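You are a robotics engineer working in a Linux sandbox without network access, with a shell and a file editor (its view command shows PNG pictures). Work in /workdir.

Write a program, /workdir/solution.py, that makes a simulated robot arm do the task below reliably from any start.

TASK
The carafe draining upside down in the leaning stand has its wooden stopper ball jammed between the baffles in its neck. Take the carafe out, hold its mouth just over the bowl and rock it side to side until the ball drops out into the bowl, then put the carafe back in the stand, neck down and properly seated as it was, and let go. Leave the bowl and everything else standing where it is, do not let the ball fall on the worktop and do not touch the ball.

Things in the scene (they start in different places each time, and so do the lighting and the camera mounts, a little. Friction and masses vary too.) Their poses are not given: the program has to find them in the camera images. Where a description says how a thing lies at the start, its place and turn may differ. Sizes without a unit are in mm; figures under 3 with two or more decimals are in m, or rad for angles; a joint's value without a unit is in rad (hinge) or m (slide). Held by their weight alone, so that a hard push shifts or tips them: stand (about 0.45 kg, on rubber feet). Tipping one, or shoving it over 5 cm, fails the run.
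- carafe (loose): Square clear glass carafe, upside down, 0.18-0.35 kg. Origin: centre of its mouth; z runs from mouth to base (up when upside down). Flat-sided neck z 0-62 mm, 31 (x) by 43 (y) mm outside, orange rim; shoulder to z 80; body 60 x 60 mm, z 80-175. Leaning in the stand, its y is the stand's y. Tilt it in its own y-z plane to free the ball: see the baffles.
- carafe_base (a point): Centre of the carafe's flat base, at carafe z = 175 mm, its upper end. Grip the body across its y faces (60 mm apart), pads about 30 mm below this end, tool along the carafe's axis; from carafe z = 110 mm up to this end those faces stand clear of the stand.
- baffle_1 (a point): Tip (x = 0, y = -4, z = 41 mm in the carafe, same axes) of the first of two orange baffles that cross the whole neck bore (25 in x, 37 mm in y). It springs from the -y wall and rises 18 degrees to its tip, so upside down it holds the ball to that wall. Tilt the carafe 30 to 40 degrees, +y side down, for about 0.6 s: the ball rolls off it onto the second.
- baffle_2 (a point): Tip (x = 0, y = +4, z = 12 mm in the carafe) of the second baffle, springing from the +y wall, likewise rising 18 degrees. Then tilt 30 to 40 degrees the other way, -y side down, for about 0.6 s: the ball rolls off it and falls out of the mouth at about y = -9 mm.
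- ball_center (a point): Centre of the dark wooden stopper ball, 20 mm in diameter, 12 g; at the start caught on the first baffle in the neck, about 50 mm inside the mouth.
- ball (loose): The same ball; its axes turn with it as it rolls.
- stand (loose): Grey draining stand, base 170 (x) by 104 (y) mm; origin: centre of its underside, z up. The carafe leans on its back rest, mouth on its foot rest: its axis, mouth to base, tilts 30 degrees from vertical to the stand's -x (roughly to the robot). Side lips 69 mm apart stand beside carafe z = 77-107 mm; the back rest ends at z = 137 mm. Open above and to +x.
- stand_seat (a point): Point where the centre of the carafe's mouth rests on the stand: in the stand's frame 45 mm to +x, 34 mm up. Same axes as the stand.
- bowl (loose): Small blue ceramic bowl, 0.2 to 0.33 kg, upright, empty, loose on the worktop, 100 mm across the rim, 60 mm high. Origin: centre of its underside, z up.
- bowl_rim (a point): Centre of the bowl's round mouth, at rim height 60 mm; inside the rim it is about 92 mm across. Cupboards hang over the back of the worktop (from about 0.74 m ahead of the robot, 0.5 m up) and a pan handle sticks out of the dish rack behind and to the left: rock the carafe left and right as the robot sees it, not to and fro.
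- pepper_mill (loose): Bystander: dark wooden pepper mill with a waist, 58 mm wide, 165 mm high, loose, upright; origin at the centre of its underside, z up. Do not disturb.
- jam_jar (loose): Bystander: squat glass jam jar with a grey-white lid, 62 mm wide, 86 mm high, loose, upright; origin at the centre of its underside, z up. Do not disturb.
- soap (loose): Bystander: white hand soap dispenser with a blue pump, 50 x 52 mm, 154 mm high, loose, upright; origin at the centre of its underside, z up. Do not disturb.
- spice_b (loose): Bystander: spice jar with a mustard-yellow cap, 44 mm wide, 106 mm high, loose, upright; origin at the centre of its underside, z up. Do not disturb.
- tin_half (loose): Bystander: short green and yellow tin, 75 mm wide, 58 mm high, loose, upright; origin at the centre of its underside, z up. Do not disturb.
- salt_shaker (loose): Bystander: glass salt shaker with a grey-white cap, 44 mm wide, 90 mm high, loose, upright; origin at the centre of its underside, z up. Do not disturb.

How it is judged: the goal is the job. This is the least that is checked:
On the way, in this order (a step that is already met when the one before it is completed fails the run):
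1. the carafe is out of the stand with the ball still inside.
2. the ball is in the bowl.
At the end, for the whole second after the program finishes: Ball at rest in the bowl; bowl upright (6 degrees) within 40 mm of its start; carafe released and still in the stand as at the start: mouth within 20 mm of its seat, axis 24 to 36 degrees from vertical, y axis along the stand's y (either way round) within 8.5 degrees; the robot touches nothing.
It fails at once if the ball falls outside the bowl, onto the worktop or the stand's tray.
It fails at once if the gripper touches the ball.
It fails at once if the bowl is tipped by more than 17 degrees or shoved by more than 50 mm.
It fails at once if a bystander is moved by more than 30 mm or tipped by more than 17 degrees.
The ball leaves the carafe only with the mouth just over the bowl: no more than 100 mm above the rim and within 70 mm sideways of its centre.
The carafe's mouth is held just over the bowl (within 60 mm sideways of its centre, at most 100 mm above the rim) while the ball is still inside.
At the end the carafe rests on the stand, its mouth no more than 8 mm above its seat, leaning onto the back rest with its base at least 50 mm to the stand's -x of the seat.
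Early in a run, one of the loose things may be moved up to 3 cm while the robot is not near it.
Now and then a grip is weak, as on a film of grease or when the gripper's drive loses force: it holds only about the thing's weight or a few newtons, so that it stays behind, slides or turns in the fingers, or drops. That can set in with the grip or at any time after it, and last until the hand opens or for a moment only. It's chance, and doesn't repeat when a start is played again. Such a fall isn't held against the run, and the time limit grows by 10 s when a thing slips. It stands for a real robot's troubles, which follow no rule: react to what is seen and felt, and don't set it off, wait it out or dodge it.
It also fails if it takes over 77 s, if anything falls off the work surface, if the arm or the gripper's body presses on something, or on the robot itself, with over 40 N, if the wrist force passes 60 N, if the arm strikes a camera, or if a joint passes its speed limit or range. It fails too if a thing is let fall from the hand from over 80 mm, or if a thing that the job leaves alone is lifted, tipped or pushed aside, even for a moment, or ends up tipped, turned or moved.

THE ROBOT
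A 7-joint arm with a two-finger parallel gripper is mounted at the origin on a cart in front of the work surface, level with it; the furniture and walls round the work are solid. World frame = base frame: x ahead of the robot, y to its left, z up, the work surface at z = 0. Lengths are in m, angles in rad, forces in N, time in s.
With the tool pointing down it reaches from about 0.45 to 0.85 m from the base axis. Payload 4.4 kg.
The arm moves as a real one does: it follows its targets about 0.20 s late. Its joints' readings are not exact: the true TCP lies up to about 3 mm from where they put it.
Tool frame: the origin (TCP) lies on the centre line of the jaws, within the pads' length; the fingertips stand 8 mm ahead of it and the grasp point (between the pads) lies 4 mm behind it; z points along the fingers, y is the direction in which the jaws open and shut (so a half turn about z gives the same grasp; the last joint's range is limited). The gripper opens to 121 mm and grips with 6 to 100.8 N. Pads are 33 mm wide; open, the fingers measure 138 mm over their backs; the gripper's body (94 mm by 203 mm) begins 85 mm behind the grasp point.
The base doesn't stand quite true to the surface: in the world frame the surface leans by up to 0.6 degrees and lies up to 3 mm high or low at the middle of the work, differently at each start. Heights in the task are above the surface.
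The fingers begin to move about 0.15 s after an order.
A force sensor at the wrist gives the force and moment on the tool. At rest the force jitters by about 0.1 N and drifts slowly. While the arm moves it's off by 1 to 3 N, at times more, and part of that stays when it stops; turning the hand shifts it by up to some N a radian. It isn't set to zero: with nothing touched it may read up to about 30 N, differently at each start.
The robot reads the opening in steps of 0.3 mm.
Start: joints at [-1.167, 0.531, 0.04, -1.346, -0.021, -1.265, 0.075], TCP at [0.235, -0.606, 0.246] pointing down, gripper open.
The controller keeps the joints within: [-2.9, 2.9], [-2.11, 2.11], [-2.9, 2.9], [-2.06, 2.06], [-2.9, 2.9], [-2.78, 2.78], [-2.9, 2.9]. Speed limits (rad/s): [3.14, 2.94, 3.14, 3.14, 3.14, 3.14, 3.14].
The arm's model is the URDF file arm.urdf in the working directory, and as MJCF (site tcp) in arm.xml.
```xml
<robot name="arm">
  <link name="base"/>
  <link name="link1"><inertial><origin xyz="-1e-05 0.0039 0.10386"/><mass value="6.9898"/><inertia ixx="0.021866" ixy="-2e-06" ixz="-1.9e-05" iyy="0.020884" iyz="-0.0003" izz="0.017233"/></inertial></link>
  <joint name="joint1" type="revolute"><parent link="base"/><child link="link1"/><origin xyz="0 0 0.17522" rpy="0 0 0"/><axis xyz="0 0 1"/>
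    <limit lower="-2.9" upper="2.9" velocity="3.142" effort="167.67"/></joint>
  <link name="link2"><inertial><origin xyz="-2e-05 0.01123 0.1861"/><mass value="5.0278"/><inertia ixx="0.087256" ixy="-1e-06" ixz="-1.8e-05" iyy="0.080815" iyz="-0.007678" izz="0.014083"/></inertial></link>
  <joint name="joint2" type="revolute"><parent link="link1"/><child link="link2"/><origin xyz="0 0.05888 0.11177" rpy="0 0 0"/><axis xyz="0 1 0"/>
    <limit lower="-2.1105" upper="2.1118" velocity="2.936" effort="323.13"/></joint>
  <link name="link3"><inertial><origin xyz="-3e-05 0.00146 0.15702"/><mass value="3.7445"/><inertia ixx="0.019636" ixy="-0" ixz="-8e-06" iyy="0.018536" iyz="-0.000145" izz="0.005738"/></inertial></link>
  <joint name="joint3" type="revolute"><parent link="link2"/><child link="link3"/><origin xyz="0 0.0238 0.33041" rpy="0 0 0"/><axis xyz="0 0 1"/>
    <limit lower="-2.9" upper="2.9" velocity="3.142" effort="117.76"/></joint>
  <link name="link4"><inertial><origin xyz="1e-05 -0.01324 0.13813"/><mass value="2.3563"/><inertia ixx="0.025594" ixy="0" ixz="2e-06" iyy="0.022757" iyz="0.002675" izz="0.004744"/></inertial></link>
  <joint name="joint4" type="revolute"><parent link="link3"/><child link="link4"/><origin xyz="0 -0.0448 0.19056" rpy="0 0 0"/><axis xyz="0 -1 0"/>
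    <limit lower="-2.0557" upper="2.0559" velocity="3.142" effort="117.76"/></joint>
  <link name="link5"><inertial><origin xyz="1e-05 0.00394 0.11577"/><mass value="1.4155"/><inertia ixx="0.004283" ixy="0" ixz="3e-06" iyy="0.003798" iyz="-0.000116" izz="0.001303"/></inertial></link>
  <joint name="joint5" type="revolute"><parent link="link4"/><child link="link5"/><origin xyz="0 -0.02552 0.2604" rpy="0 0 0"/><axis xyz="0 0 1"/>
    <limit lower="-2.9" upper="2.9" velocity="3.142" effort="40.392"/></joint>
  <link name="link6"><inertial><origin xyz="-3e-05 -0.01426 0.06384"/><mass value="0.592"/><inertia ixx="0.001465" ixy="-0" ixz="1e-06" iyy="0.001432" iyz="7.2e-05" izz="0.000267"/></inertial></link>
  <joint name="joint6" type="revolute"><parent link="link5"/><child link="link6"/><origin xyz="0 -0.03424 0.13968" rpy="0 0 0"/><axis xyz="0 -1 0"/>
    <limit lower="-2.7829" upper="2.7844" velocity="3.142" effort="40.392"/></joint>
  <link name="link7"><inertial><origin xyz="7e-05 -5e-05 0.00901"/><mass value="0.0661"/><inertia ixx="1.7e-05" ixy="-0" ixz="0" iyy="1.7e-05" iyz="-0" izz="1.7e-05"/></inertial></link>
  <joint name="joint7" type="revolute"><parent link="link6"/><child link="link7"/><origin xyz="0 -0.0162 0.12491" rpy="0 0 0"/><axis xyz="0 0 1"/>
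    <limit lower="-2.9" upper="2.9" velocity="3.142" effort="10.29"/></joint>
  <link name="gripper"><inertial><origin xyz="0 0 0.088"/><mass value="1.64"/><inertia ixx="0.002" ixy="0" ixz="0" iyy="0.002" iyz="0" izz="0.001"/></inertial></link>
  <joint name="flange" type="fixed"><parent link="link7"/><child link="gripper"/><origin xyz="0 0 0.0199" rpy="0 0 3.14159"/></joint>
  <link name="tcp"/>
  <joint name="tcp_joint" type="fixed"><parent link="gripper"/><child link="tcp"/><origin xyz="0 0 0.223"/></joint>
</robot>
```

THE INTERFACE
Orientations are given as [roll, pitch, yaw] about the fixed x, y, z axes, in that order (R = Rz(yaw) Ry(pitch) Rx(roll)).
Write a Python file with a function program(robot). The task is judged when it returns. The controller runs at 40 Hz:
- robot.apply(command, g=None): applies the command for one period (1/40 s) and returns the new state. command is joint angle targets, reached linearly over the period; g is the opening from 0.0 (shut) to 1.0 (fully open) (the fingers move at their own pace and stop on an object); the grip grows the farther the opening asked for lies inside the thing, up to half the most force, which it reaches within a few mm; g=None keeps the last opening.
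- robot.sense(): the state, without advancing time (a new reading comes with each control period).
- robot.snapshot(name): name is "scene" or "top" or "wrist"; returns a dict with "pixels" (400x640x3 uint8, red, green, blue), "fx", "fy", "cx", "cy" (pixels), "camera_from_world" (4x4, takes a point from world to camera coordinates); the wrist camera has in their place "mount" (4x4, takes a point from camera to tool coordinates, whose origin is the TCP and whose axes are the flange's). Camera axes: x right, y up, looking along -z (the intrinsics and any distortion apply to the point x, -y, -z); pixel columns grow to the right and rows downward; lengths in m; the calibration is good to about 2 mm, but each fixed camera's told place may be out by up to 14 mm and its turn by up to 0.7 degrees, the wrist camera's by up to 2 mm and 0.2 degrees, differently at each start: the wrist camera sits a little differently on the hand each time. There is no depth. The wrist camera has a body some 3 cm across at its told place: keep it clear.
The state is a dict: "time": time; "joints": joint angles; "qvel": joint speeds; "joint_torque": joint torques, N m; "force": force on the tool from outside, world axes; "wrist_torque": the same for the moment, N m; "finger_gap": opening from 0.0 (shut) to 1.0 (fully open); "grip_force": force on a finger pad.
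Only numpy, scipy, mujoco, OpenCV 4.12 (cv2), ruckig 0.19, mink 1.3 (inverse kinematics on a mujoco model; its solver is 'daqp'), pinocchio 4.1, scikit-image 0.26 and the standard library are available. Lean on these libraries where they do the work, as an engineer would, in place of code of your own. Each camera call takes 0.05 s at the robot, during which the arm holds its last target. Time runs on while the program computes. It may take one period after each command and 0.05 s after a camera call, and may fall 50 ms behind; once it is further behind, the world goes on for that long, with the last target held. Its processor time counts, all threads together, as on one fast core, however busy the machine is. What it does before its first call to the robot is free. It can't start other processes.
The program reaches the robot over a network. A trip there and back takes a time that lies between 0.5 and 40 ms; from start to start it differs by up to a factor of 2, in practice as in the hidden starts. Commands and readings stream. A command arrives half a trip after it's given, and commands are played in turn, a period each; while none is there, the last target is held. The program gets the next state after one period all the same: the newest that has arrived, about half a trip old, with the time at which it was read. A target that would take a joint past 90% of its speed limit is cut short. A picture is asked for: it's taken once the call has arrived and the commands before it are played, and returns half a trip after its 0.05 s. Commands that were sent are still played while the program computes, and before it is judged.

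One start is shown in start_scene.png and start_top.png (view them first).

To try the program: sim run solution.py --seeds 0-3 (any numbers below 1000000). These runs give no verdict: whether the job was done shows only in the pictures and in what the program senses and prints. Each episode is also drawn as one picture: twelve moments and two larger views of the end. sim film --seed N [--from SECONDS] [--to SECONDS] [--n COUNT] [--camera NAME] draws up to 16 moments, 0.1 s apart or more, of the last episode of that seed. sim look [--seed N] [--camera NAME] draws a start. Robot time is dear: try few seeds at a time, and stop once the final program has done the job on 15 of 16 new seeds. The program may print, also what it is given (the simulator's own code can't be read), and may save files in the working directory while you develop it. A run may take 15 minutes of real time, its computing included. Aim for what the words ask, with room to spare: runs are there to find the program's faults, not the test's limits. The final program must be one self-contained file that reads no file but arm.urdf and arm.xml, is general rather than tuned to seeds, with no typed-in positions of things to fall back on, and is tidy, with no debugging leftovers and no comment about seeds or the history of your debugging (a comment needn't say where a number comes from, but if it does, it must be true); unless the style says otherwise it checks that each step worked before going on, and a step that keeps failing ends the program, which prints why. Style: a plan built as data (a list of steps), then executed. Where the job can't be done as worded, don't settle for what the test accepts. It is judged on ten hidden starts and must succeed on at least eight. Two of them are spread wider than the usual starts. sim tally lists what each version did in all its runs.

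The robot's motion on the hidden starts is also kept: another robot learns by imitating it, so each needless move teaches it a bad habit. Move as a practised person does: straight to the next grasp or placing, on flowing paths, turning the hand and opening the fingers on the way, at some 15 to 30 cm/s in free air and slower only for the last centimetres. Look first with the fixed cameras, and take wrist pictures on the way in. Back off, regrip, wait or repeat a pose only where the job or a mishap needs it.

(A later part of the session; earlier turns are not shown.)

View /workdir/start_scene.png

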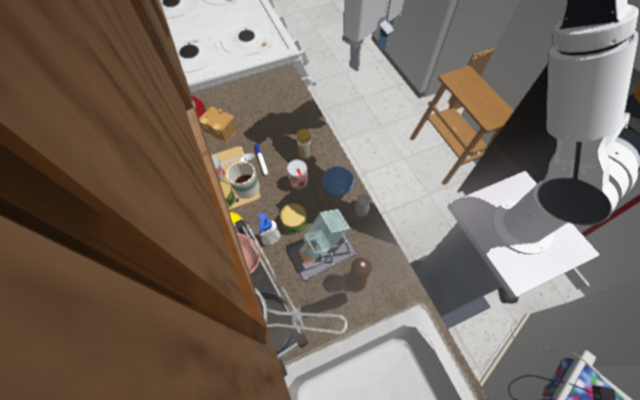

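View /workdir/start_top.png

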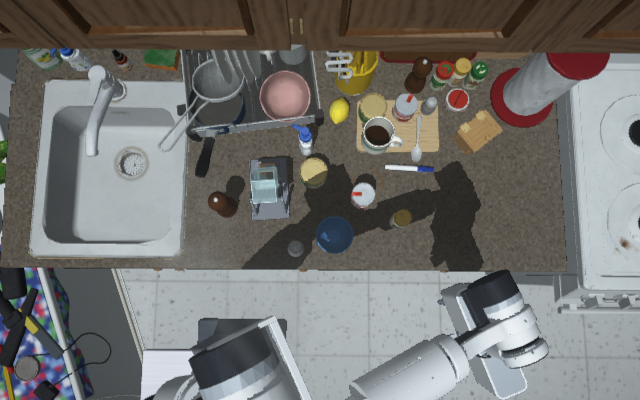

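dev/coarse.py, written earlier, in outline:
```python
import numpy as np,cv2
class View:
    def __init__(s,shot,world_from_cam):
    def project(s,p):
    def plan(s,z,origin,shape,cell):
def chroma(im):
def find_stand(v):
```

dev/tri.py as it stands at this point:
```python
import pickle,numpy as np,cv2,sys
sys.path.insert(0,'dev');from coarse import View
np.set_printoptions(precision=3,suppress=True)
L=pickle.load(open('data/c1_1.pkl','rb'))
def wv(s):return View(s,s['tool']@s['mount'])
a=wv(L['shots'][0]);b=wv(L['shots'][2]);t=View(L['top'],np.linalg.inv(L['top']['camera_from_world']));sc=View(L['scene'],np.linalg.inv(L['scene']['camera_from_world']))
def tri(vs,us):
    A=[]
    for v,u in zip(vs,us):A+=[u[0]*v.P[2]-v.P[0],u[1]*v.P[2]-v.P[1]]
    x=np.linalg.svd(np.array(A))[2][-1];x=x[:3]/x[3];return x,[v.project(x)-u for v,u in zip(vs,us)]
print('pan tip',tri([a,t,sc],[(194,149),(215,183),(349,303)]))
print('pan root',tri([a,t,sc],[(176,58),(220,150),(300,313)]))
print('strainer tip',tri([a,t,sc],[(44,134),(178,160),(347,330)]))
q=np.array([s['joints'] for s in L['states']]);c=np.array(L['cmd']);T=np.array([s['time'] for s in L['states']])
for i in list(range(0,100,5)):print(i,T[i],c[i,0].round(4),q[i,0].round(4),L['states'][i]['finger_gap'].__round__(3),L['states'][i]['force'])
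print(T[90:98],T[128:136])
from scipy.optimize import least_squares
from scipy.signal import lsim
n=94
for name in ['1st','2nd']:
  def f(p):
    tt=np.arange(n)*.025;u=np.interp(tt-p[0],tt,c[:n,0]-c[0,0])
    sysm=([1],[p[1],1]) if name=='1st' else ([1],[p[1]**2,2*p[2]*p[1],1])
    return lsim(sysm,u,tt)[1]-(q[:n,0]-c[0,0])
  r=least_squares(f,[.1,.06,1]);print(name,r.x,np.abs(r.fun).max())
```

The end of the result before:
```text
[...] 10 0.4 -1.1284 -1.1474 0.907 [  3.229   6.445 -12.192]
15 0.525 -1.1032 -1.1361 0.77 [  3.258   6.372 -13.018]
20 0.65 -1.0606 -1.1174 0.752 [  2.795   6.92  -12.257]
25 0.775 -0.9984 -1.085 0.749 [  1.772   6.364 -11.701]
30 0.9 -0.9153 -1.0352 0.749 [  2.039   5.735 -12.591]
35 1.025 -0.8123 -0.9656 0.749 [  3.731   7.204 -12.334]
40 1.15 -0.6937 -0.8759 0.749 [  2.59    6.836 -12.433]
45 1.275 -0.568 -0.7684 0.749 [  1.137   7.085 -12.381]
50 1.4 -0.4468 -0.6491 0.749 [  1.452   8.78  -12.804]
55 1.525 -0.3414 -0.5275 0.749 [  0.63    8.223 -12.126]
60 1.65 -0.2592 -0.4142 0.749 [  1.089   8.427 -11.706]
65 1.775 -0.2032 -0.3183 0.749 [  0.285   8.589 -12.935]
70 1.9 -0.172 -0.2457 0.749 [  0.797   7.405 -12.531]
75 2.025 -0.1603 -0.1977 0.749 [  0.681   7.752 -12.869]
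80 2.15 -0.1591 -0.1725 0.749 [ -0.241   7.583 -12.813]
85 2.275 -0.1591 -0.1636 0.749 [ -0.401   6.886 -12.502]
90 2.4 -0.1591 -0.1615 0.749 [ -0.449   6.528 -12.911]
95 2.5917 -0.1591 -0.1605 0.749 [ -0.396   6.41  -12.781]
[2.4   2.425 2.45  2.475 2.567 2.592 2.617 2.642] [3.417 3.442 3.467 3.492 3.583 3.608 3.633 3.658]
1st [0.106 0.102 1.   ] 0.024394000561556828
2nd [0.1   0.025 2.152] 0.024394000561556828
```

```bash
cd /workdir; python3 -c "
import pickle,cv2,numpy as np
g=lambda i,k:pickle.load(open(f'data/c1_{i}.pkl','rb'))['shots'][k]['pixels']
z=lambda im,x:cv2.resize(im[:200,x:x+220],None,fx=3,fy=3,interpolation=cv2.INTER_CUBIC)
cv2.imwrite('dev/z.png',np.vstack([np.hstack([z(g(1,0),0),z(g(1,1),0),z(g(1,2),0)]),np.hstack([z(g(2,0),150),z(g(0,0),0),z(g(3,0),0)])])[:,:,::-1])
"
```

View /workdir/dev/z.png

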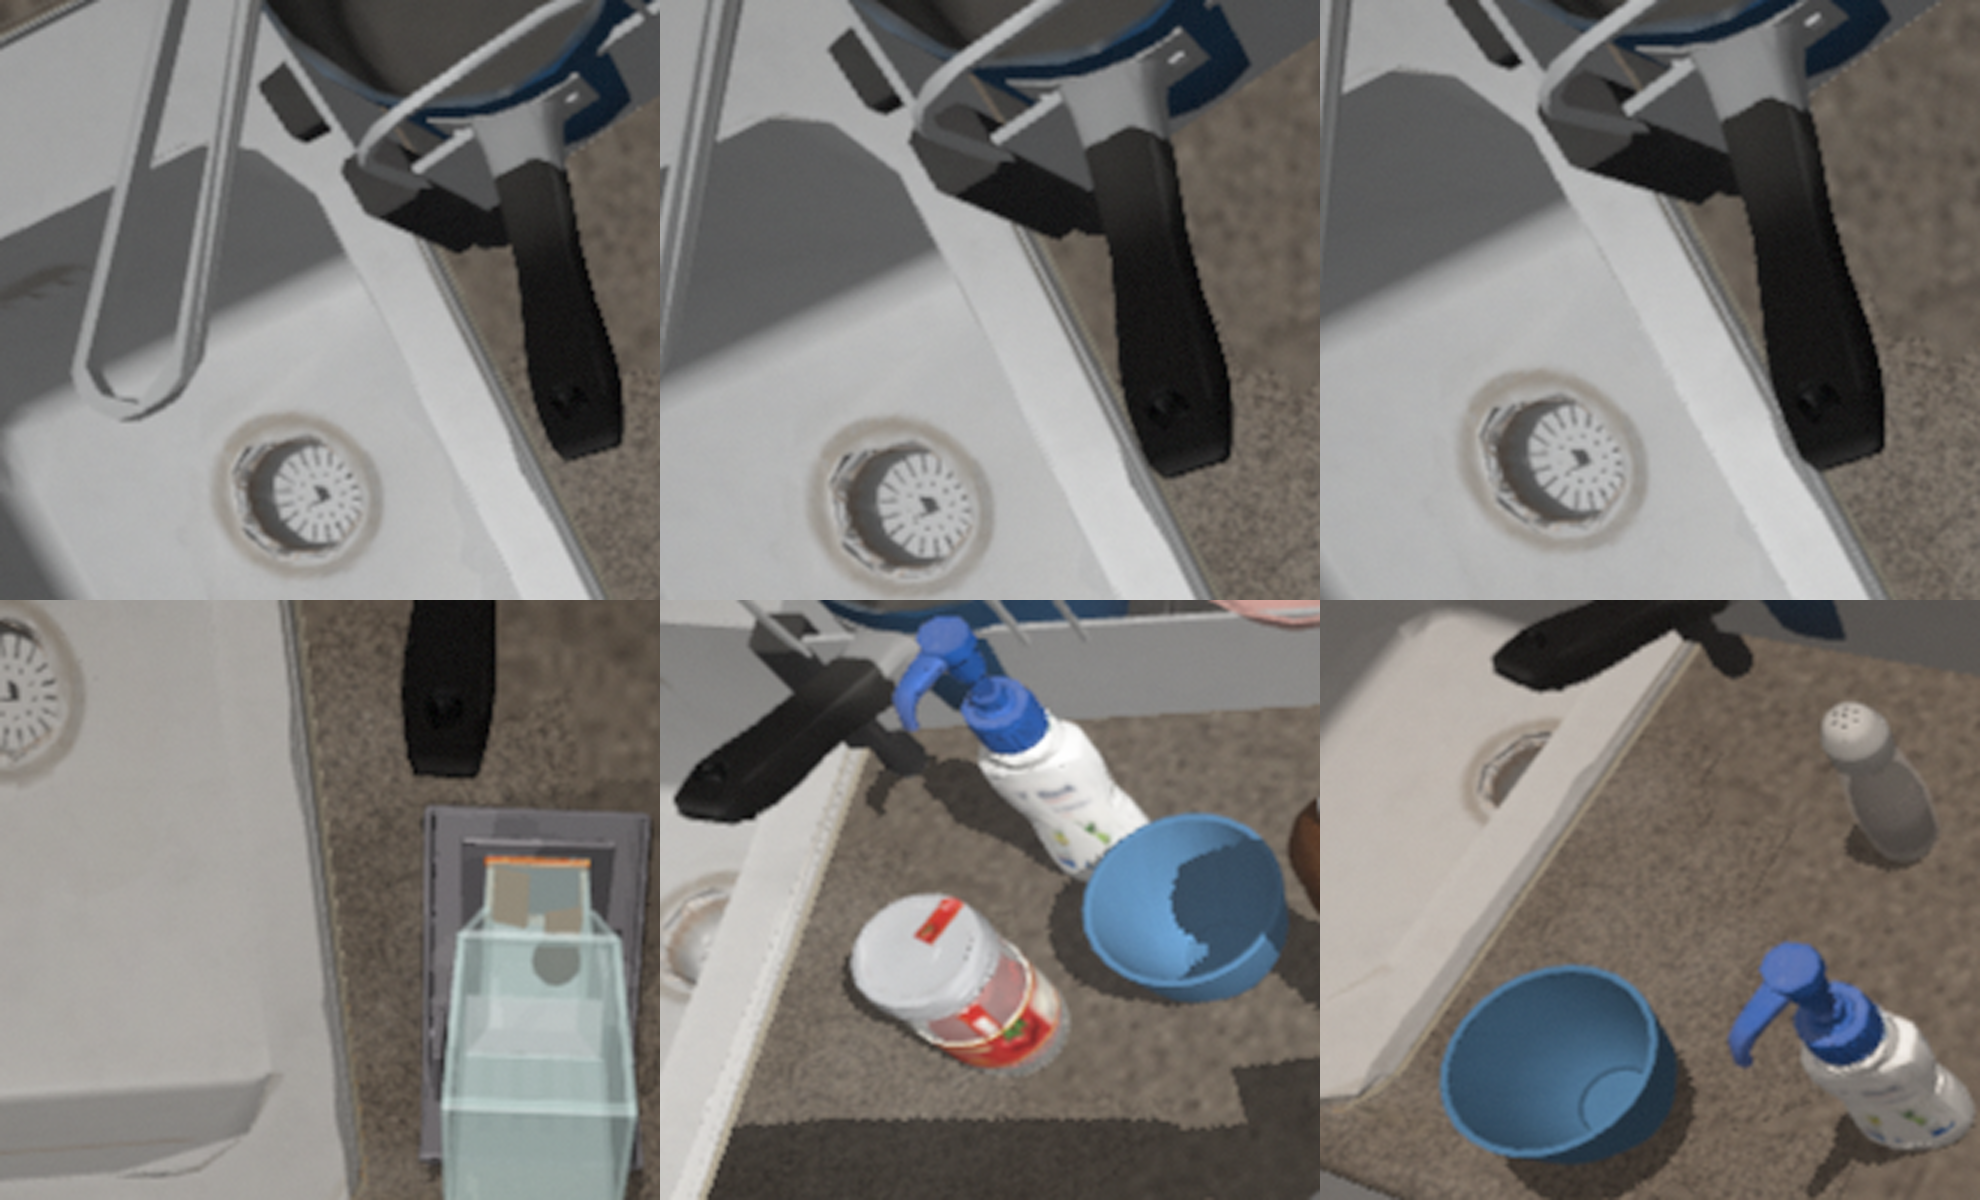

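```bash
cd /workdir; cat > dev/tri.py <<'E'
import pickle,numpy as np,cv2,sys
sys.path.insert(0,'dev');from coarse import View
from scipy.optimize import least_squares
np.set_printoptions(precision=3,suppress=True)
L=[pickle.load(open(f'data/c1_{i}.pkl','rb')) for i in range(4)]
def w(i,k):s=L[i]['shots'][k];return View(s,s['tool']@s['mount'])
def fx(i,n):return View(L[i][n],np.linalg.inv(L[i][n]['camera_from_world']))
def tri(vs,us):
    r=least_squares(lambda x:np.concatenate([v.project(x)-u for v,u in zip(vs,us)]),[.6,0,.1]);return r.x,r.fun
V=[w(1,0),w(1,1),w(1,2),w(2,0),w(0,0),w(3,0)]
U=np.array([(567,400),(1167-660,405),(1813-1320,400),(443+450,110),(712-660,175),(1535-1320,42)])/3-1/3
print('pan hole',tri(V,U))
print('pan root',tri(V[:3]+V[4:5],np.array([(530,160),(1130-660,128),(1770-1320,100),(855-660,65)])/3))
print('strainer tip',tri([V[0],fx(1,'top'),fx(1,'scene')],[(42,138),(178,160),(347,330)]))
print('strainer root',tri([fx(1,'top'),fx(1,'scene')],[(215,110),(270,315)]))
E
python3 dev/tri.py
```

```text
pan hole (array([ 0.612, -0.001,  0.13 ]), array([-0.438,  0.788, -0.508,  1.2  ,  0.802, -0.07 , -0.76 ,  1.217,
        2.049, -2.209,  0.855, -1.362]))
pan root (array([ 0.702, -0.022,  0.106]), array([ 0.616,  1.226, -0.155,  1.34 , -1.227,  1.313,  3.834, -4.435]))
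strainer tip (array([0.625, 0.051, 0.265]), array([-0.569, -0.727,  0.634,  5.661, -1.833,  0.753]))
strainer root (array([ 0.748, -0.028,  0.275]), array([-1.309,  2.441, -2.189, -0.411]))
```

```bash
cd /workdir; cat > solution.py <<'E'
"""Rock the stopper ball out of the carafe into the bowl and put the carafe back in its stand."""
import itertools
from dataclasses import dataclass
from typing import Callable, Optional

import cv2
import mink
import mujoco
import numpy as np
import ruckig
from scipy.spatial.transform import Rotation

cv2.setNumThreads(1)
DT = 1 / 40
UP = np.array([0.0, 0.0, 1.0])


# ---------------------------------------------------------------- geometry

def frame(position, yaw=0.0, lean=0.0, rock=0.0):
    """Pose whose z axis leans toward its own -x and is then rocked toward its own +y."""
    pose = np.eye(4)
    pose[:3, :3] = Rotation.from_euler("ZYX", [yaw, -lean, -rock]).as_matrix()
    pose[:3, 3] = position
    return pose


def coordinates(pose):
    """Inverse of frame(): x, y, z, yaw, lean, rock."""
    return np.r_[pose[:3, 3], Rotation.from_matrix(pose[:3, :3]).as_euler("ZYX") * [1, -1, -1]]


def shifted(pose, offset):
    return frame(offset) @ pose


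def transform(pose, points):
    return np.asarray(points) @ pose[:3, :3].T + pose[:3, 3]


def rectangle(half_x, half_y, z):
    return [(i * half_x, j * half_y, z) for i in (-1, 1) for j in (-1, 1)]


def ring(radius, z, count=24):
    return [(radius * np.cos(a), radius * np.sin(a), z) for a in np.arange(count) * 2 * np.pi / count]


def grid(*axes):
    return np.array(list(itertools.product(*axes)))


inv = np.linalg.inv
FLIP = np.diag([1.0, -1.0, -1.0, 1.0])

# Shapes, each in its own frame.
BODY = np.array(rectangle(.03, .03, .175) + rectangle(.03, .03, .08) + rectangle(.0155, .0215, .062))
NECK = np.array(rectangle(.0155, .0215, .062) + rectangle(.0155, .0215, 0))
BRIGHT_EDGES = np.array([[(.0285, -.026, .173), (.0285, .026, .173)]])
TRAY = np.array(rectangle(.085, .052, .001) + rectangle(.085, .052, .008))
BOWL = np.array(ring(.05, .06) + ring(.045, .035) + ring(.034, .012))
RIM_HEIGHT = .06
STAND_LEAN = np.radians(30)
SEAT = frame([.045, 0, .034], lean=STAND_LEAN)
GRIP_HEIGHT = .145
GRASP_POINT = np.array([0, 0, -.004])


def hold_pose(skew, offset=(0, 0, 0)):
    """The carafe in the tool frame, leaning by `skew` more than the tool does."""
    return frame(GRASP_POINT + offset) @ FLIP @ frame([0, 0, 0], lean=skew) @ frame([0, 0, -GRIP_HEIGHT])


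# ---------------------------------------------------------------- vision

class View:
    """A picture with the pose of the camera that took it."""

    def __init__(self, shot, camera_pose, tool=None):
        self.rgb = shot["pixels"]
        self.tool = tool
        intrinsics = np.array([[shot["fx"], 0, shot["cx"]], [0, shot["fy"], shot["cy"]], [0, 0, 1]])
        self.matrix = intrinsics @ inv(camera_pose @ FLIP)[:3]
        self.clear = np.ones(self.rgb.shape[:2], np.uint8)

    def project(self, points):
        h = points @ self.matrix[:, :3].T + self.matrix[:, 3]
        return h[..., :2] / h[..., 2:]

    def hide(self, points):
        """Mark the pixels behind a convex solid as not to be used."""
        hull = cv2.convexHull(self.project(points).round().astype(np.int32))
        cv2.fillConvexPoly(self.clear, hull, 0)
        cv2.polylines(self.clear, [hull], True, 0, 5)

    def glassiness(self):
        """High on the glass, which is both brighter and greener than its surroundings."""
        return cv2.transform(self.rgb.astype(np.float32), np.array([[-1.5, 2.5, 0]])) / 40

    def blueness(self):
        return log_ratio(self.rgb, 2, 0)


def log_ratio(rgb, a, b):
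    """Colour measure that changes little between light and shade."""
    return cv2.log((rgb[..., a] + np.float32(6)) / (rgb[..., b] + np.float32(6)))


def sample(image, pixels):
    flat = pixels.astype(np.float32).reshape(len(pixels), -1, 2)
    return cv2.remap(image, flat, None, cv2.INTER_LINEAR).reshape(pixels.shape[:-1])


# The overhead picture is searched as a plan of the worktop within the arm's reach.
PLAN_ORIGIN, PLAN_CELL, PLAN_SHAPE = np.array([.30, -.70]), .004, (130, 225)


def plan_colour(view, height, a, b):
    """Plan of log_ratio() at a height, relative to the worktop's own colour."""
    to_world = np.array([[0, PLAN_CELL, PLAN_ORIGIN[0]], [PLAN_CELL, 0, PLAN_ORIGIN[1]], [0, 0, height], [0, 0, 1]])
    plan = cv2.warpPerspective(view.rgb, view.matrix @ to_world, PLAN_SHAPE[::-1],
                               flags=cv2.INTER_LINEAR | cv2.WARP_INVERSE_MAP)
    colour = log_ratio(plan, a, b)
    return colour - np.median(colour[35:100, 40:180])


def best_patch(plan, distance):
    """Score and place of the best match to a shape, given as a signed distance map."""
    inside, border = distance < 0, (distance >= 0) & (distance < .014)
    kernel = (inside / inside.sum() - border / border.sum()).astype(np.float32)
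    _, score, _, (column, row) = cv2.minMaxLoc(cv2.filter2D(plan, -1, kernel, borderType=cv2.BORDER_REPLICATE))
    return score, np.r_[PLAN_ORIGIN + PLAN_CELL * np.array([row, column]), 0]


def spot_stand(view):
    blue = plan_colour(view, .01, 2, 0)
    grey = np.clip(blue / .15, 0, 1) * np.clip((.8 - blue) / .2, 0, 1)
    x, y = np.mgrid[-28:29, -28:29] * PLAN_CELL
    matches = []
    for yaw in np.radians(np.arange(-55, 56, 5)):
        c, s = np.cos(yaw), np.sin(yaw)
        matches.append((*best_patch(grey, np.maximum(abs(c * x + s * y) - .085, abs(c * y - s * x) - .052)), yaw))
    score, place, yaw = max(matches, key=lambda match: match[0])
    return frame(place, yaw) if score > .35 else None


def spot_bowl(view):
    blue = np.clip((plan_colour(view, RIM_HEIGHT, 2, 0) - .4) / .25, 0, 1)
    score, place = best_patch(blue, np.hypot(*np.mgrid[-17:18, -17:18] * PLAN_CELL) - .05)
    return place if score > .7 else None


def spot_tall_things(view, bowl):
    """Points (x, y) covered by the red-brown pepper mill and by the soap's blue pump."""
    height = .15
    brown = (plan_colour(view, height, 0, 1) > .3) & (plan_colour(view, height, 1, 2) < .8)
    mask = (brown | (plan_colour(view, height, 2, 0) > .7)).astype(np.uint8)
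    mask = cv2.morphologyEx(mask, cv2.MORPH_OPEN, np.ones((2, 2), np.uint8))
    points = PLAN_ORIGIN + PLAN_CELL * np.argwhere(mask)
    rim = view.project(np.array(ring(.058, RIM_HEIGHT)) + bowl)
    return points[~within(rim, view.project(np.c_[points, np.full(len(points), height)]))]


def within(corners, pixels):
    """Which pixels lie inside the convex hull of the corners."""
    hull = cv2.convexHull(corners.astype(np.float32))
    return np.array([cv2.pointPolygonTest(hull, (u, v), False) > 0 for u, v in pixels], bool)


def edge_points(view, pose, solids, lines=(), spacing=5):
    """Visible points on the outline of convex solids and on bright lines.

    Returns the points in the thing's frame, their outward normals in the picture, and which are on lines.
    """
    corners = [view.project(transform(pose, solid)) for solid in solids]
    edges = [(a, b, True, []) for a, b in lines]
    for k, solid in enumerate(solids):
        hull = solid[cv2.convexHull(corners[k].astype(np.float32), returnPoints=False)[:, 0]]
        edges += [(a, b, False, corners[:k] + corners[k + 1:]) for a, b in zip(hull, np.roll(hull, -1, 0))]
    found = []
    for a, b, is_line, others in edges:
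        du, dv = np.diff(view.project(transform(pose, [a, b])), axis=0)[0]
        length = max(np.hypot(du, dv), 1e-6)
        count = int(np.clip(round(length / spacing), 1, 40))
        points = a + np.outer((np.arange(count) + .5) / count, b - a)
        normal = np.array([dv, -du]) / length
        for other in others:
            points = points[~within(other, view.project(transform(pose, points)) + 2 * normal)]
        found.append(np.c_[points, np.tile([*normal, is_line], (len(points), 1))])
    found = np.vstack(found)
    found = found[sample(view.clear, view.project(transform(pose, found[:, :3]))) > 0]
    return found[:, :3], found[:, 3:5], found[:, 5] > 0


@dataclass
class Model:
    """What to look for: convex solids that are high in a feature picture, and bright lines on them."""
    feature: Callable
    solids: list
    lines: tuple = ()


CARAFE_MODEL = Model(View.glassiness, [BODY, NECK], BRIGHT_EDGES)
TRAY_MODEL = Model(lambda view: np.minimum(view.blueness(), .3) / .15, [TRAY])
BOWL_MODEL = Model(lambda view: np.maximum(view.blueness(), .2) / .3, [BOWL])


def search(view, image, model, poses, offsets):
    """Index of the pose, and the offset to it, that best put the model's outline on the picture."""
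    image = cv2.GaussianBlur(image, (0, 0), 1.5)
    best = (-np.inf, 0, offsets[0])
    for index, pose in enumerate(poses):
        points, normals, _ = edge_points(view, pose, model.solids, spacing=9)
        if len(points) < 8:
            continue
        pixels = view.project((transform(pose, points) + offsets[:, None]).astype(np.float32))
        contrast = sample(image, pixels - 3 * normals) - sample(image, pixels + 3 * normals)
        scores = (np.clip(contrast, -.3, 1.5) * sample(view.clear, pixels)).sum(1) / (len(points) + 10)
        if scores.max() > best[0]:
            best = (scores.max(), index, offsets[scores.argmax()])
    return best[1:]


def refine(view, image, model, pose_of, start, spread):
    """Fit the parameters of pose_of() to the picture's edges, with a prior of the given spread.

    Returns the parameters, the share of the visible outline that lies on an edge, and its length in points.
    """
    values = np.array(start, float)
    spread = np.array(spread)
    for reach in (7, 4, 2.5, 2):
        pose = pose_of(values)
        points, normals, is_line = edge_points(view, pose, model.solids, model.lines)
        if len(points) < 12:
            return values, 0.0, 0
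        pixels = view.project(transform(pose, points))
        steps = np.arange(-reach - 2.5, reach + 2.6, .25)
        profile = sample(image, pixels[:, None] + steps[:, None] * normals[:, None])
        response = np.where(is_line[:, None], 2 * profile[:, 10:-10] - profile[:, :-20] - profile[:, 20:],
                            profile[:, 6:-14] - profile[:, 14:-6])
        response = cv2.GaussianBlur(response, (7, 1), 0)
        error = steps[10:-10][response.argmax(1)]
        strength = np.clip(response.max(1), 0, 1)
        jacobian = np.stack([((view.project(transform(pose_of(values + d), points)) - pixels) * normals).sum(1)
                             for d in 1e-4 * np.eye(len(values))], 1) / 1e-4
        change = np.zeros(len(values))
        for scale in reach * np.array([1, .5, .25, .25]):
            weight = strength / (1 + ((error - jacobian @ change) / scale) ** 2) ** 2
            change = np.linalg.solve(jacobian.T * weight @ jacobian + np.diag(spread ** -2),
                                     jacobian.T * weight @ error + (start - values) / spread ** 2)
        values += change
    return values, np.mean((abs(error - jacobian @ change) < 1.2) & (strength > .25)), len(points)


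def locate(view, model, guess, reach, turns=(0,), mount=np.eye(4), height_spread=.003):
    """Pose of a thing standing within `reach` of a guess, or None. The model sits at `mount` on it."""
    image = model.feature(view)
    x, y, z, yaw = coordinates(guess)[:4]
    steps = np.arange(-reach, reach + .001, .004)
    index, offset = search(view, image, model, [frame([x, y, z], yaw + t) @ mount for t in turns],
                           grid(steps, steps, [0]))
    values, share, count = refine(view, image, model, lambda v: frame(v[:3], v[3]) @ mount,
                                  np.r_[guess[:3, 3] + offset, yaw + turns[index]], [.02, .02, height_spread, .1])
    print("locate", len(model.solids[0]), np.round(values, 4), round(share, 2), count)  # DEV
    return frame(values[:3], values[3]) if share > .5 and count > 25 else None


def locate_in_hand(view, expected):
    """The carafe's pose in the tool frame, or None if it is not seen there."""
    image = CARAFE_MODEL.feature(view)

    def pose_of(v):
        return view.tool @ hold_pose(v[3], v[:3])

    spread = [.01, .002, .01, .2]
    start = np.r_[transform(expected, [0, 0, GRIP_HEIGHT]) - GRASP_POINT, coordinates(FLIP @ expected)[4]]
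    values, share, _ = refine(view, image, CARAFE_MODEL, pose_of, start, spread)
    if share < .75:
        starts = [start + [0, 0, 0, turn] for turn in np.radians(np.arange(-39, 40, 3))]
        offsets = grid(np.arange(-.03, .031, .003), [0], np.arange(-.012, .043, .006))
        index, offset = search(view, image, CARAFE_MODEL, [pose_of(s) for s in starts], offsets @ view.tool[:3, :3].T)
        other = refine(view, image, CARAFE_MODEL, pose_of, starts[index] + np.r_[offset @ view.tool[:3, :3], 0], spread)
        if other[1] > share:
            values, share, _ = other
    print("in hand", np.round(values, 4), round(share, 2))  # DEV
    return hold_pose(values[3], values[:3]) if share > .5 else None
E
cat > dev/t1.py <<'E'
import sys,pickle,time;sys.path.insert(0,'.')
from solution import *
np.set_printoptions(suppress=True,linewidth=150)
def draw(v,model,pose,im,col=(255,0,0),k=3):
    p,n,l=edge_points(v,pose,model.solids,model.lines)
    for u,nn in zip(v.project(transform(pose,p)),n):
        c=(u+.5)*k-.5;cv2.circle(im,tuple(np.round(c).astype(int)),1,col,-1);cv2.line(im,tuple(np.round(c).astype(int)),tuple(np.round(c+4*nn).astype(int)),col)
if __name__=='__main__':
  rows=[]
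  for i in range(4):
    L=pickle.load(open(f'data/c1_{i}.pkl','rb'));top=View(L['top'],inv(L['top']['camera_from_world']))
    t=time.process_time();st=spot_stand(top);b=spot_bowl(top);tall=spot_tall_things(top,b);print('top',coordinates(st)[:4].round(3),b,len(tall),time.process_time()-t);row=[]
    for s in L['shots']:
        v=View(s,s['tool']@s['mount'],s['tool']);v.clear[260:]=0
        t=time.process_time();S=locate(v,CARAFE_MODEL,st,.056,np.radians([-6,0,6]),SEAT);t=time.process_time()-t
        B=locate(v,BOWL_MODEL,frame(b),.056,height_spread=.001)
        im=cv2.resize(v.rgb,None,fx=3,fy=3,interpolation=cv2.INTER_CUBIC)
        if S is not None:
            draw(v,CARAFE_MODEL,S@SEAT,im);v.hide(transform(S@SEAT,BODY));T=locate(v,TRAY_MODEL,S,.04,height_spread=.0005);draw(v,TRAY_MODEL,S,im,(0,255,0))
        print('   t',t);row.append(im[180:810,700:1300])
    rows.append(np.vstack(row[::2]))
  cv2.imwrite('dev/m.png',np.hstack(rows)[:,:,::-1])
E
python3 dev/t1.py
```

View /workdir/dev/m.png

```text
top [ 0.476 -0.424  0.     0.087] [ 0.608 -0.188  0.   ] 495 0.13837651100000015
locate 12 [ 0.4814 -0.4057 -0.0024  0.0195] 0.98 61
locate 72 [ 0.606  -0.1778 -0.0001 -0.0192] 0.72 43
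locate 8 [ 0.4774 -0.4067 -0.0024  0.0198] 0.82 34
   t 0.07004527100000013
locate 12 [ 0.4815 -0.4057 -0.002   0.018 ] 0.97 72
locate 72 [ 0.6064 -0.1774 -0.0002 -0.0272] 0.64 50
locate 8 [ 0.4757 -0.4073 -0.002   0.0302] 0.43 14
   t 0.05483736000000006
locate 12 [ 0.4807 -0.4065 -0.0022  0.016 ] 0.71 95
locate 72 [ 0.6106 -0.1772 -0.0001 -0.016 ] 0.8 40
locate 8 [ 0.4783 -0.4071 -0.0021  0.0187] 1.0 49
   t 0.06404966000000023
top [ 0.516 -0.14   0.    -0.436] [ 0.624 -0.344  0.   ] 561 0.10660808999999993
locate 12 [ 0.5109 -0.1439 -0.001  -0.3785] 0.87 78
locate 72 [ 0.6164 -0.3424 -0.0002  0.0061] 1.0 36
locate 8 [ 0.5071 -0.1414 -0.001  -0.3876] 1.0 45
   t 0.06332472000000022
locate 12 [ 0.5105 -0.1437 -0.0006 -0.38  ] 0.86 93
locate 72 [ 0.6164 -0.3418 -0.0002  0.0133] 0.97 34
locate 8 [ 0.5069 -0.1412 -0.0005 -0.3858] 1.0 51
   t 0.06647155999999965
locate 12 [ 0.5099 -0.1436 -0.0006 -0.3811] 0.92 99
locate 72 [ 0.6163 -0.3421 -0.0001 -0.0231] 1.0 29
locate 8 [ 0.5069 -0.1413 -0.0006 -0.3874] 0.98 53
   t 0.06658973000000001
top [ 0.488 -0.036  0.    -0.087] [ 0.42  -0.396  0.   ] 254 0.11248078900000014
locate 12 [ 0.5079 -0.0264 -0.0031 -0.1068] 0.91 85
locate 72 [ 0.4309 -0.395  -0.0001 -0.0076] 0.71 42
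locate 8 [ 0.5024 -0.0263 -0.003  -0.1072] 1.0 53
   t 0.0662553589999999
locate 12 [ 0.5071 -0.0262 -0.0036 -0.1077] 0.91 100
locate 72 [ 0.4305 -0.3955 -0.     -0.0124] 0.93 29
locate 8 [ 0.5021 -0.0261 -0.0035 -0.1064] 0.96 56
   t 0.043224599999999835
locate 12 [ 0.5074 -0.0261 -0.0034 -0.1057] 0.93 95
locate 72 [ 0.4311 -0.3956 -0.0001 -0.0259] 0.96 27
locate 8 [ 0.502  -0.026  -0.0034 -0.1064] 0.96 54
   t 0.04339132999999995
top [ 0.512 -0.42   0.     0.349] [ 0.436 -0.04   0.   ] 530 0.10188066100000004
locate 12 [ 0.5243 -0.435  -0.0024  0.3686] 0.92 63
locate 72 [ 0.4451 -0.0584 -0.0001  0.0073] 0.69 49
locate 8 [ 0.5171 -0.4374 -0.0024  0.3617] 0.9 31
   t 0.04515480999999966
locate 12 [ 0.5249 -0.4351 -0.0032  0.3622] 0.95 74
locate 72 [ 0.4446 -0.0581 -0.0002 -0.0183] 0.63 51
locate 8 [ 0.5172 -0.4372 -0.0032  0.3604] 0.93 27
   t 0.06345623999999983
locate 12 [ 0.5247 -0.4361 -0.0032  0.3656] 0.89 97
locate 72 [ 0.4453 -0.0547 -0.     -0.0207] 0.97 36
locate 8 [ 0.5191 -0.4376 -0.0031  0.3591] 1.0 52
   t 0.043379131000000015
```

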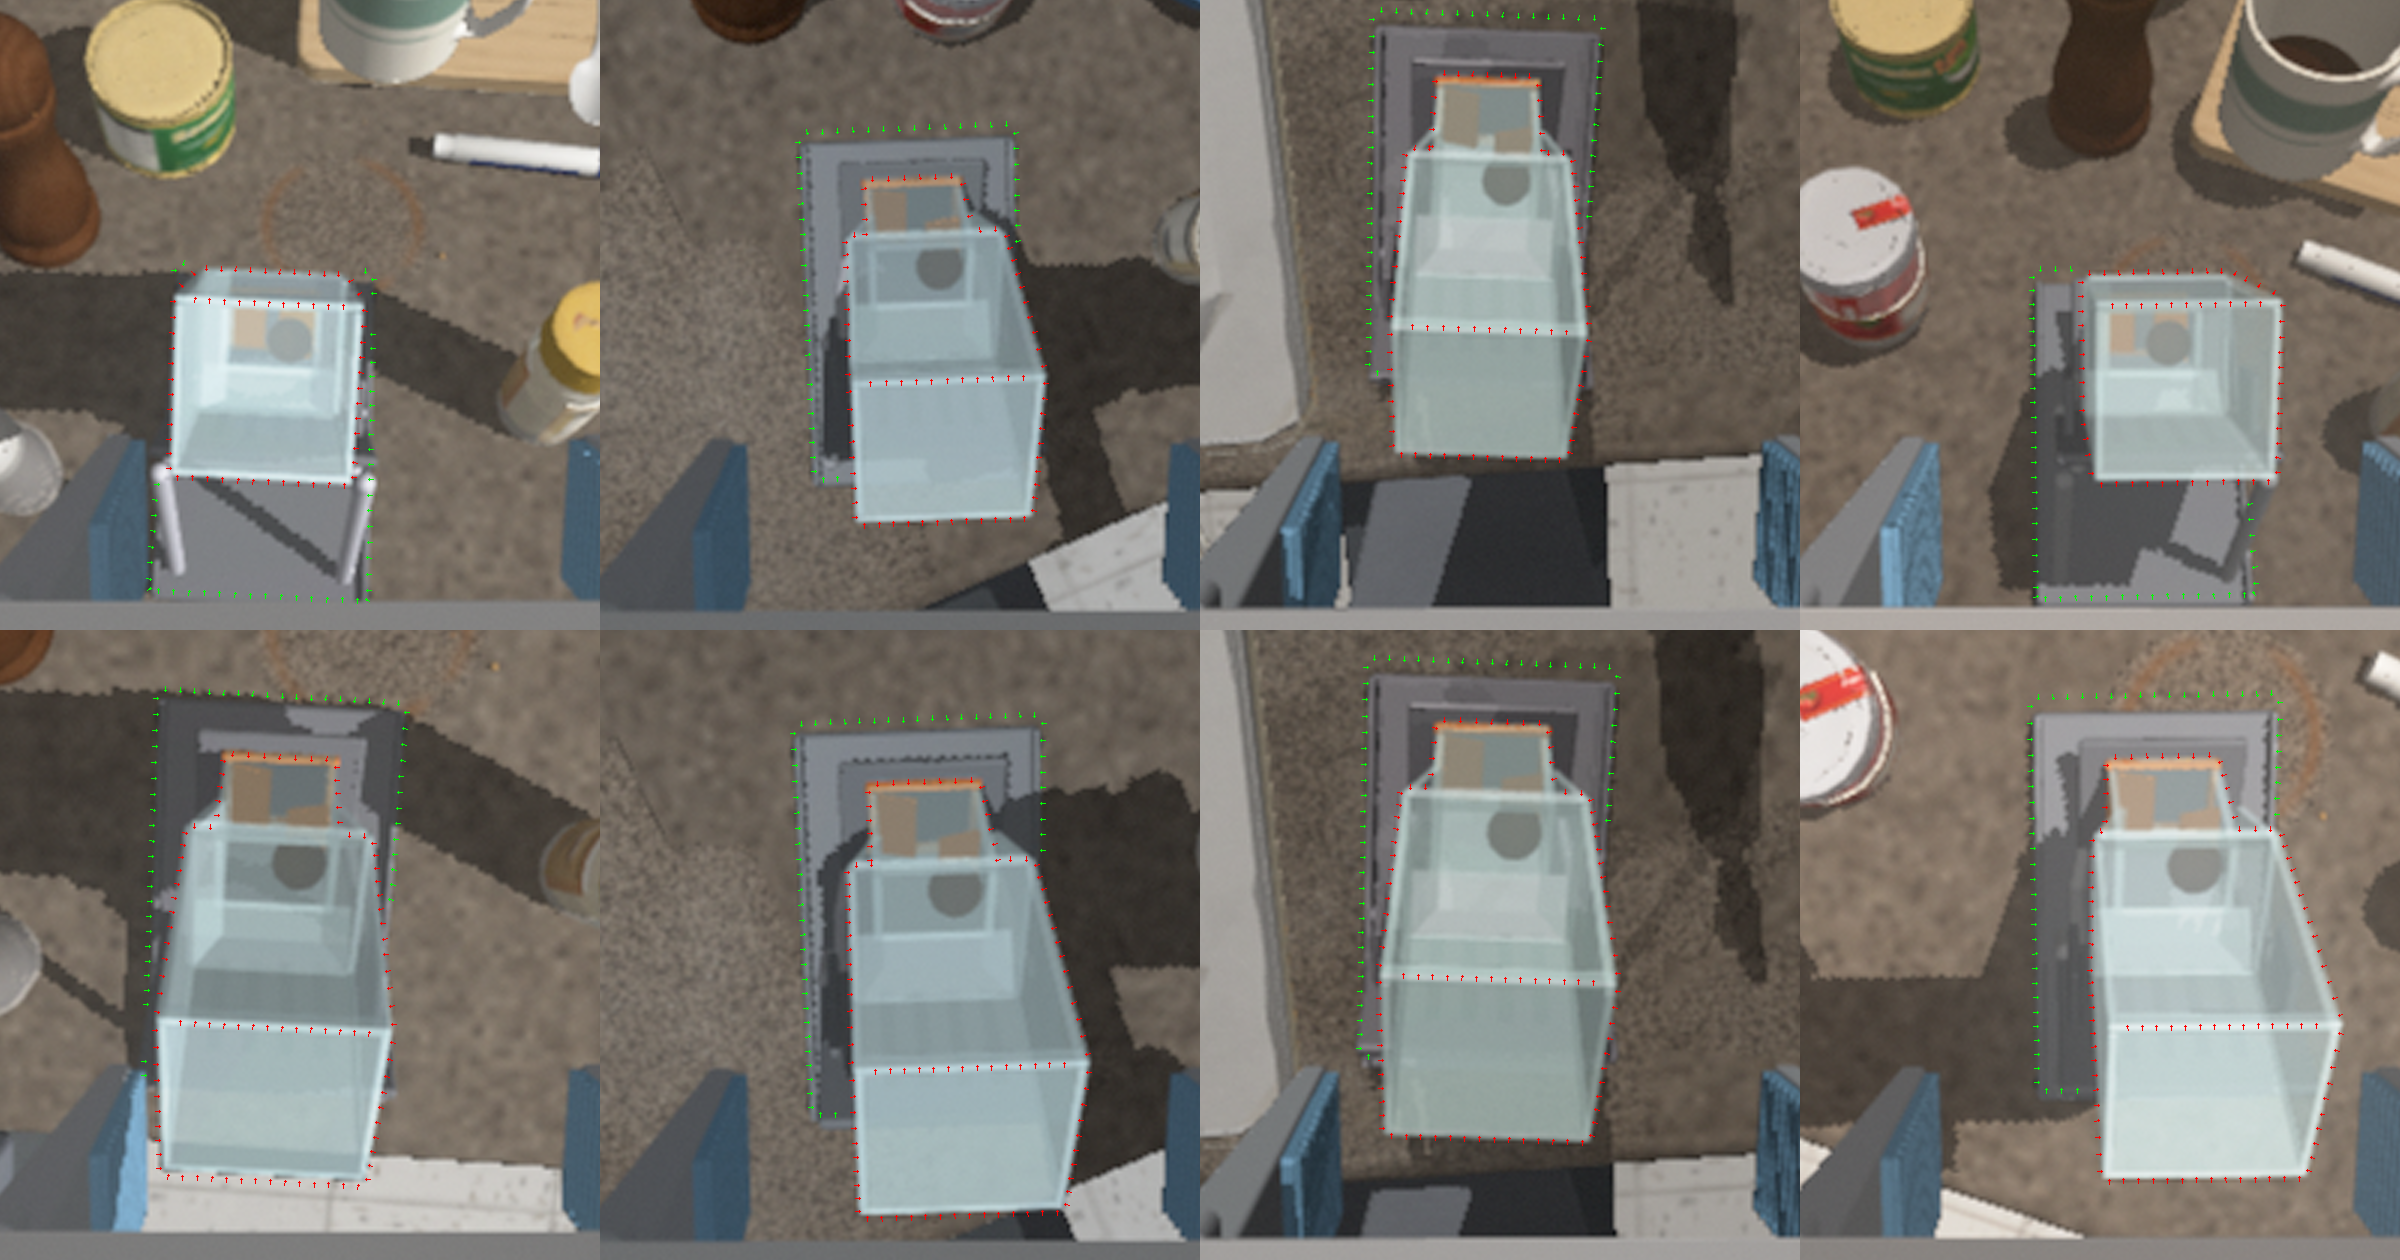

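```bash
cd /workdir; cat > dev/t2.py <<'E'
import sys,pickle,time;sys.path.insert(0,'.')
import solution;from solution import *
solution.print=lambda *a:None
np.set_printoptions(suppress=True,linewidth=150)
VS=[]
for i in range(4):
    L=pickle.load(open(f'data/c1_{i}.pkl','rb'));top=View(L['top'],inv(L['top']['camera_from_world']))
    st=spot_stand(top);b=spot_bowl(top)
    for s in L['shots']:
        v=View(s,s['tool']@s['mount'],s['tool']);v.clear[260:]=0
        S=locate(v,CARAFE_MODEL,st,.056,np.radians([-6,0,6]),SEAT);c=coordinates(S@SEAT)
        r=refine(v,v.glassiness(),CARAFE_MODEL,lambda p:frame(p[:3],*p[3:]),c,[.02,.02,.003,.1,.1,.01])
        v.hide(transform(S@SEAT,BODY));T=locate(v,TRAY_MODEL,S,.04,height_spread=.003)
        if T is not None:
            k=coordinates(inv(T)@frame(r[0][:3],*r[0][3:]));print(i,(k[:3]*1000).round(1),np.degrees(k[3:]).round(1),round(r[1],2),'tray z',T[2,3].round(4), 'mouth z',r[0][2].round(4))
        VS.append((v,b))
for r1,r2 in [(.045,.034),(.043,.030),(.041,.030),(.041,.027),(.039,.027),(.039,.024)]:
    M=Model(BOWL_MODEL.feature,[np.array(ring(.05,.06)+ring(r1,.035)+ring(r2,.012))]);o=[]
    for v,b in VS:
        B=locate(v,M,frame(b),.04,height_spread=.001)
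        x=refine(v,M.feature(v),M,lambda p:frame(p),B[:3,3],[.02,.02,.001]);o.append(np.r_[x[0][:2],x[1]])
    o=np.array(o).reshape(4,3,3);print(r1,r2,o[...,2].mean().round(2),(o[...,:2].std(1).mean()*1000).round(2))
E
python3 dev/t2.py
```

```text
0 [51.2  1.  33.4] [-0.  30.7 -0. ] 0.98 tray z -0.0022 mouth z 0.0311
0 [52.4  0.1 34.3] [ 0.  31.8  0.1] 0.86 tray z -0.0014 mouth z 0.0328
1 [52.2 -0.3 34.3] [ 0.3 31.1 -0.1] 0.91 tray z -0.0 mouth z 0.0343
1 [52.2 -0.1 34.8] [ 0.3 31.2 -0.2] 0.9 tray z 0.0002 mouth z 0.035
1 [51.4 -0.3 33.8] [ 0.2 31.  -0.2] 0.9 tray z 0.0007 mouth z 0.0344
2 [47.5  0.4 30.6] [ 0.2 29.   0.1] 0.97 tray z -0.0022 mouth z 0.0284
2 [48.  -0.1 31.3] [ 0.1 29.3  0.2] 0.96 tray z -0.0028 mouth z 0.0286
2 [48.7  0.1 31.9] [ 0.1 29.3  0.2] 0.92 tray z -0.0027 mouth z 0.0292
3 [52.9  0.2 32.1] [ 0.2 29.8 -0.3] 0.95 tray z -0.0023 mouth z 0.0298
3 [52.7 -0.1 33.2] [-0.  29.8 -0.3] 0.95 tray z -0.0033 mouth z 0.0299
3 [51.7 -0.1 33. ] [ 0.2 30.5 -0.2] 0.88 tray z -0.0026 mouth z 0.0304
0.045 0.034 0.83 0.62
0.043 0.03 0.97 0.46
0.041 0.03 0.79 0.65
0.041 0.027 0.75 0.83
0.039 0.027 0.68 0.78
0.039 0.024 0.68 1.45
```

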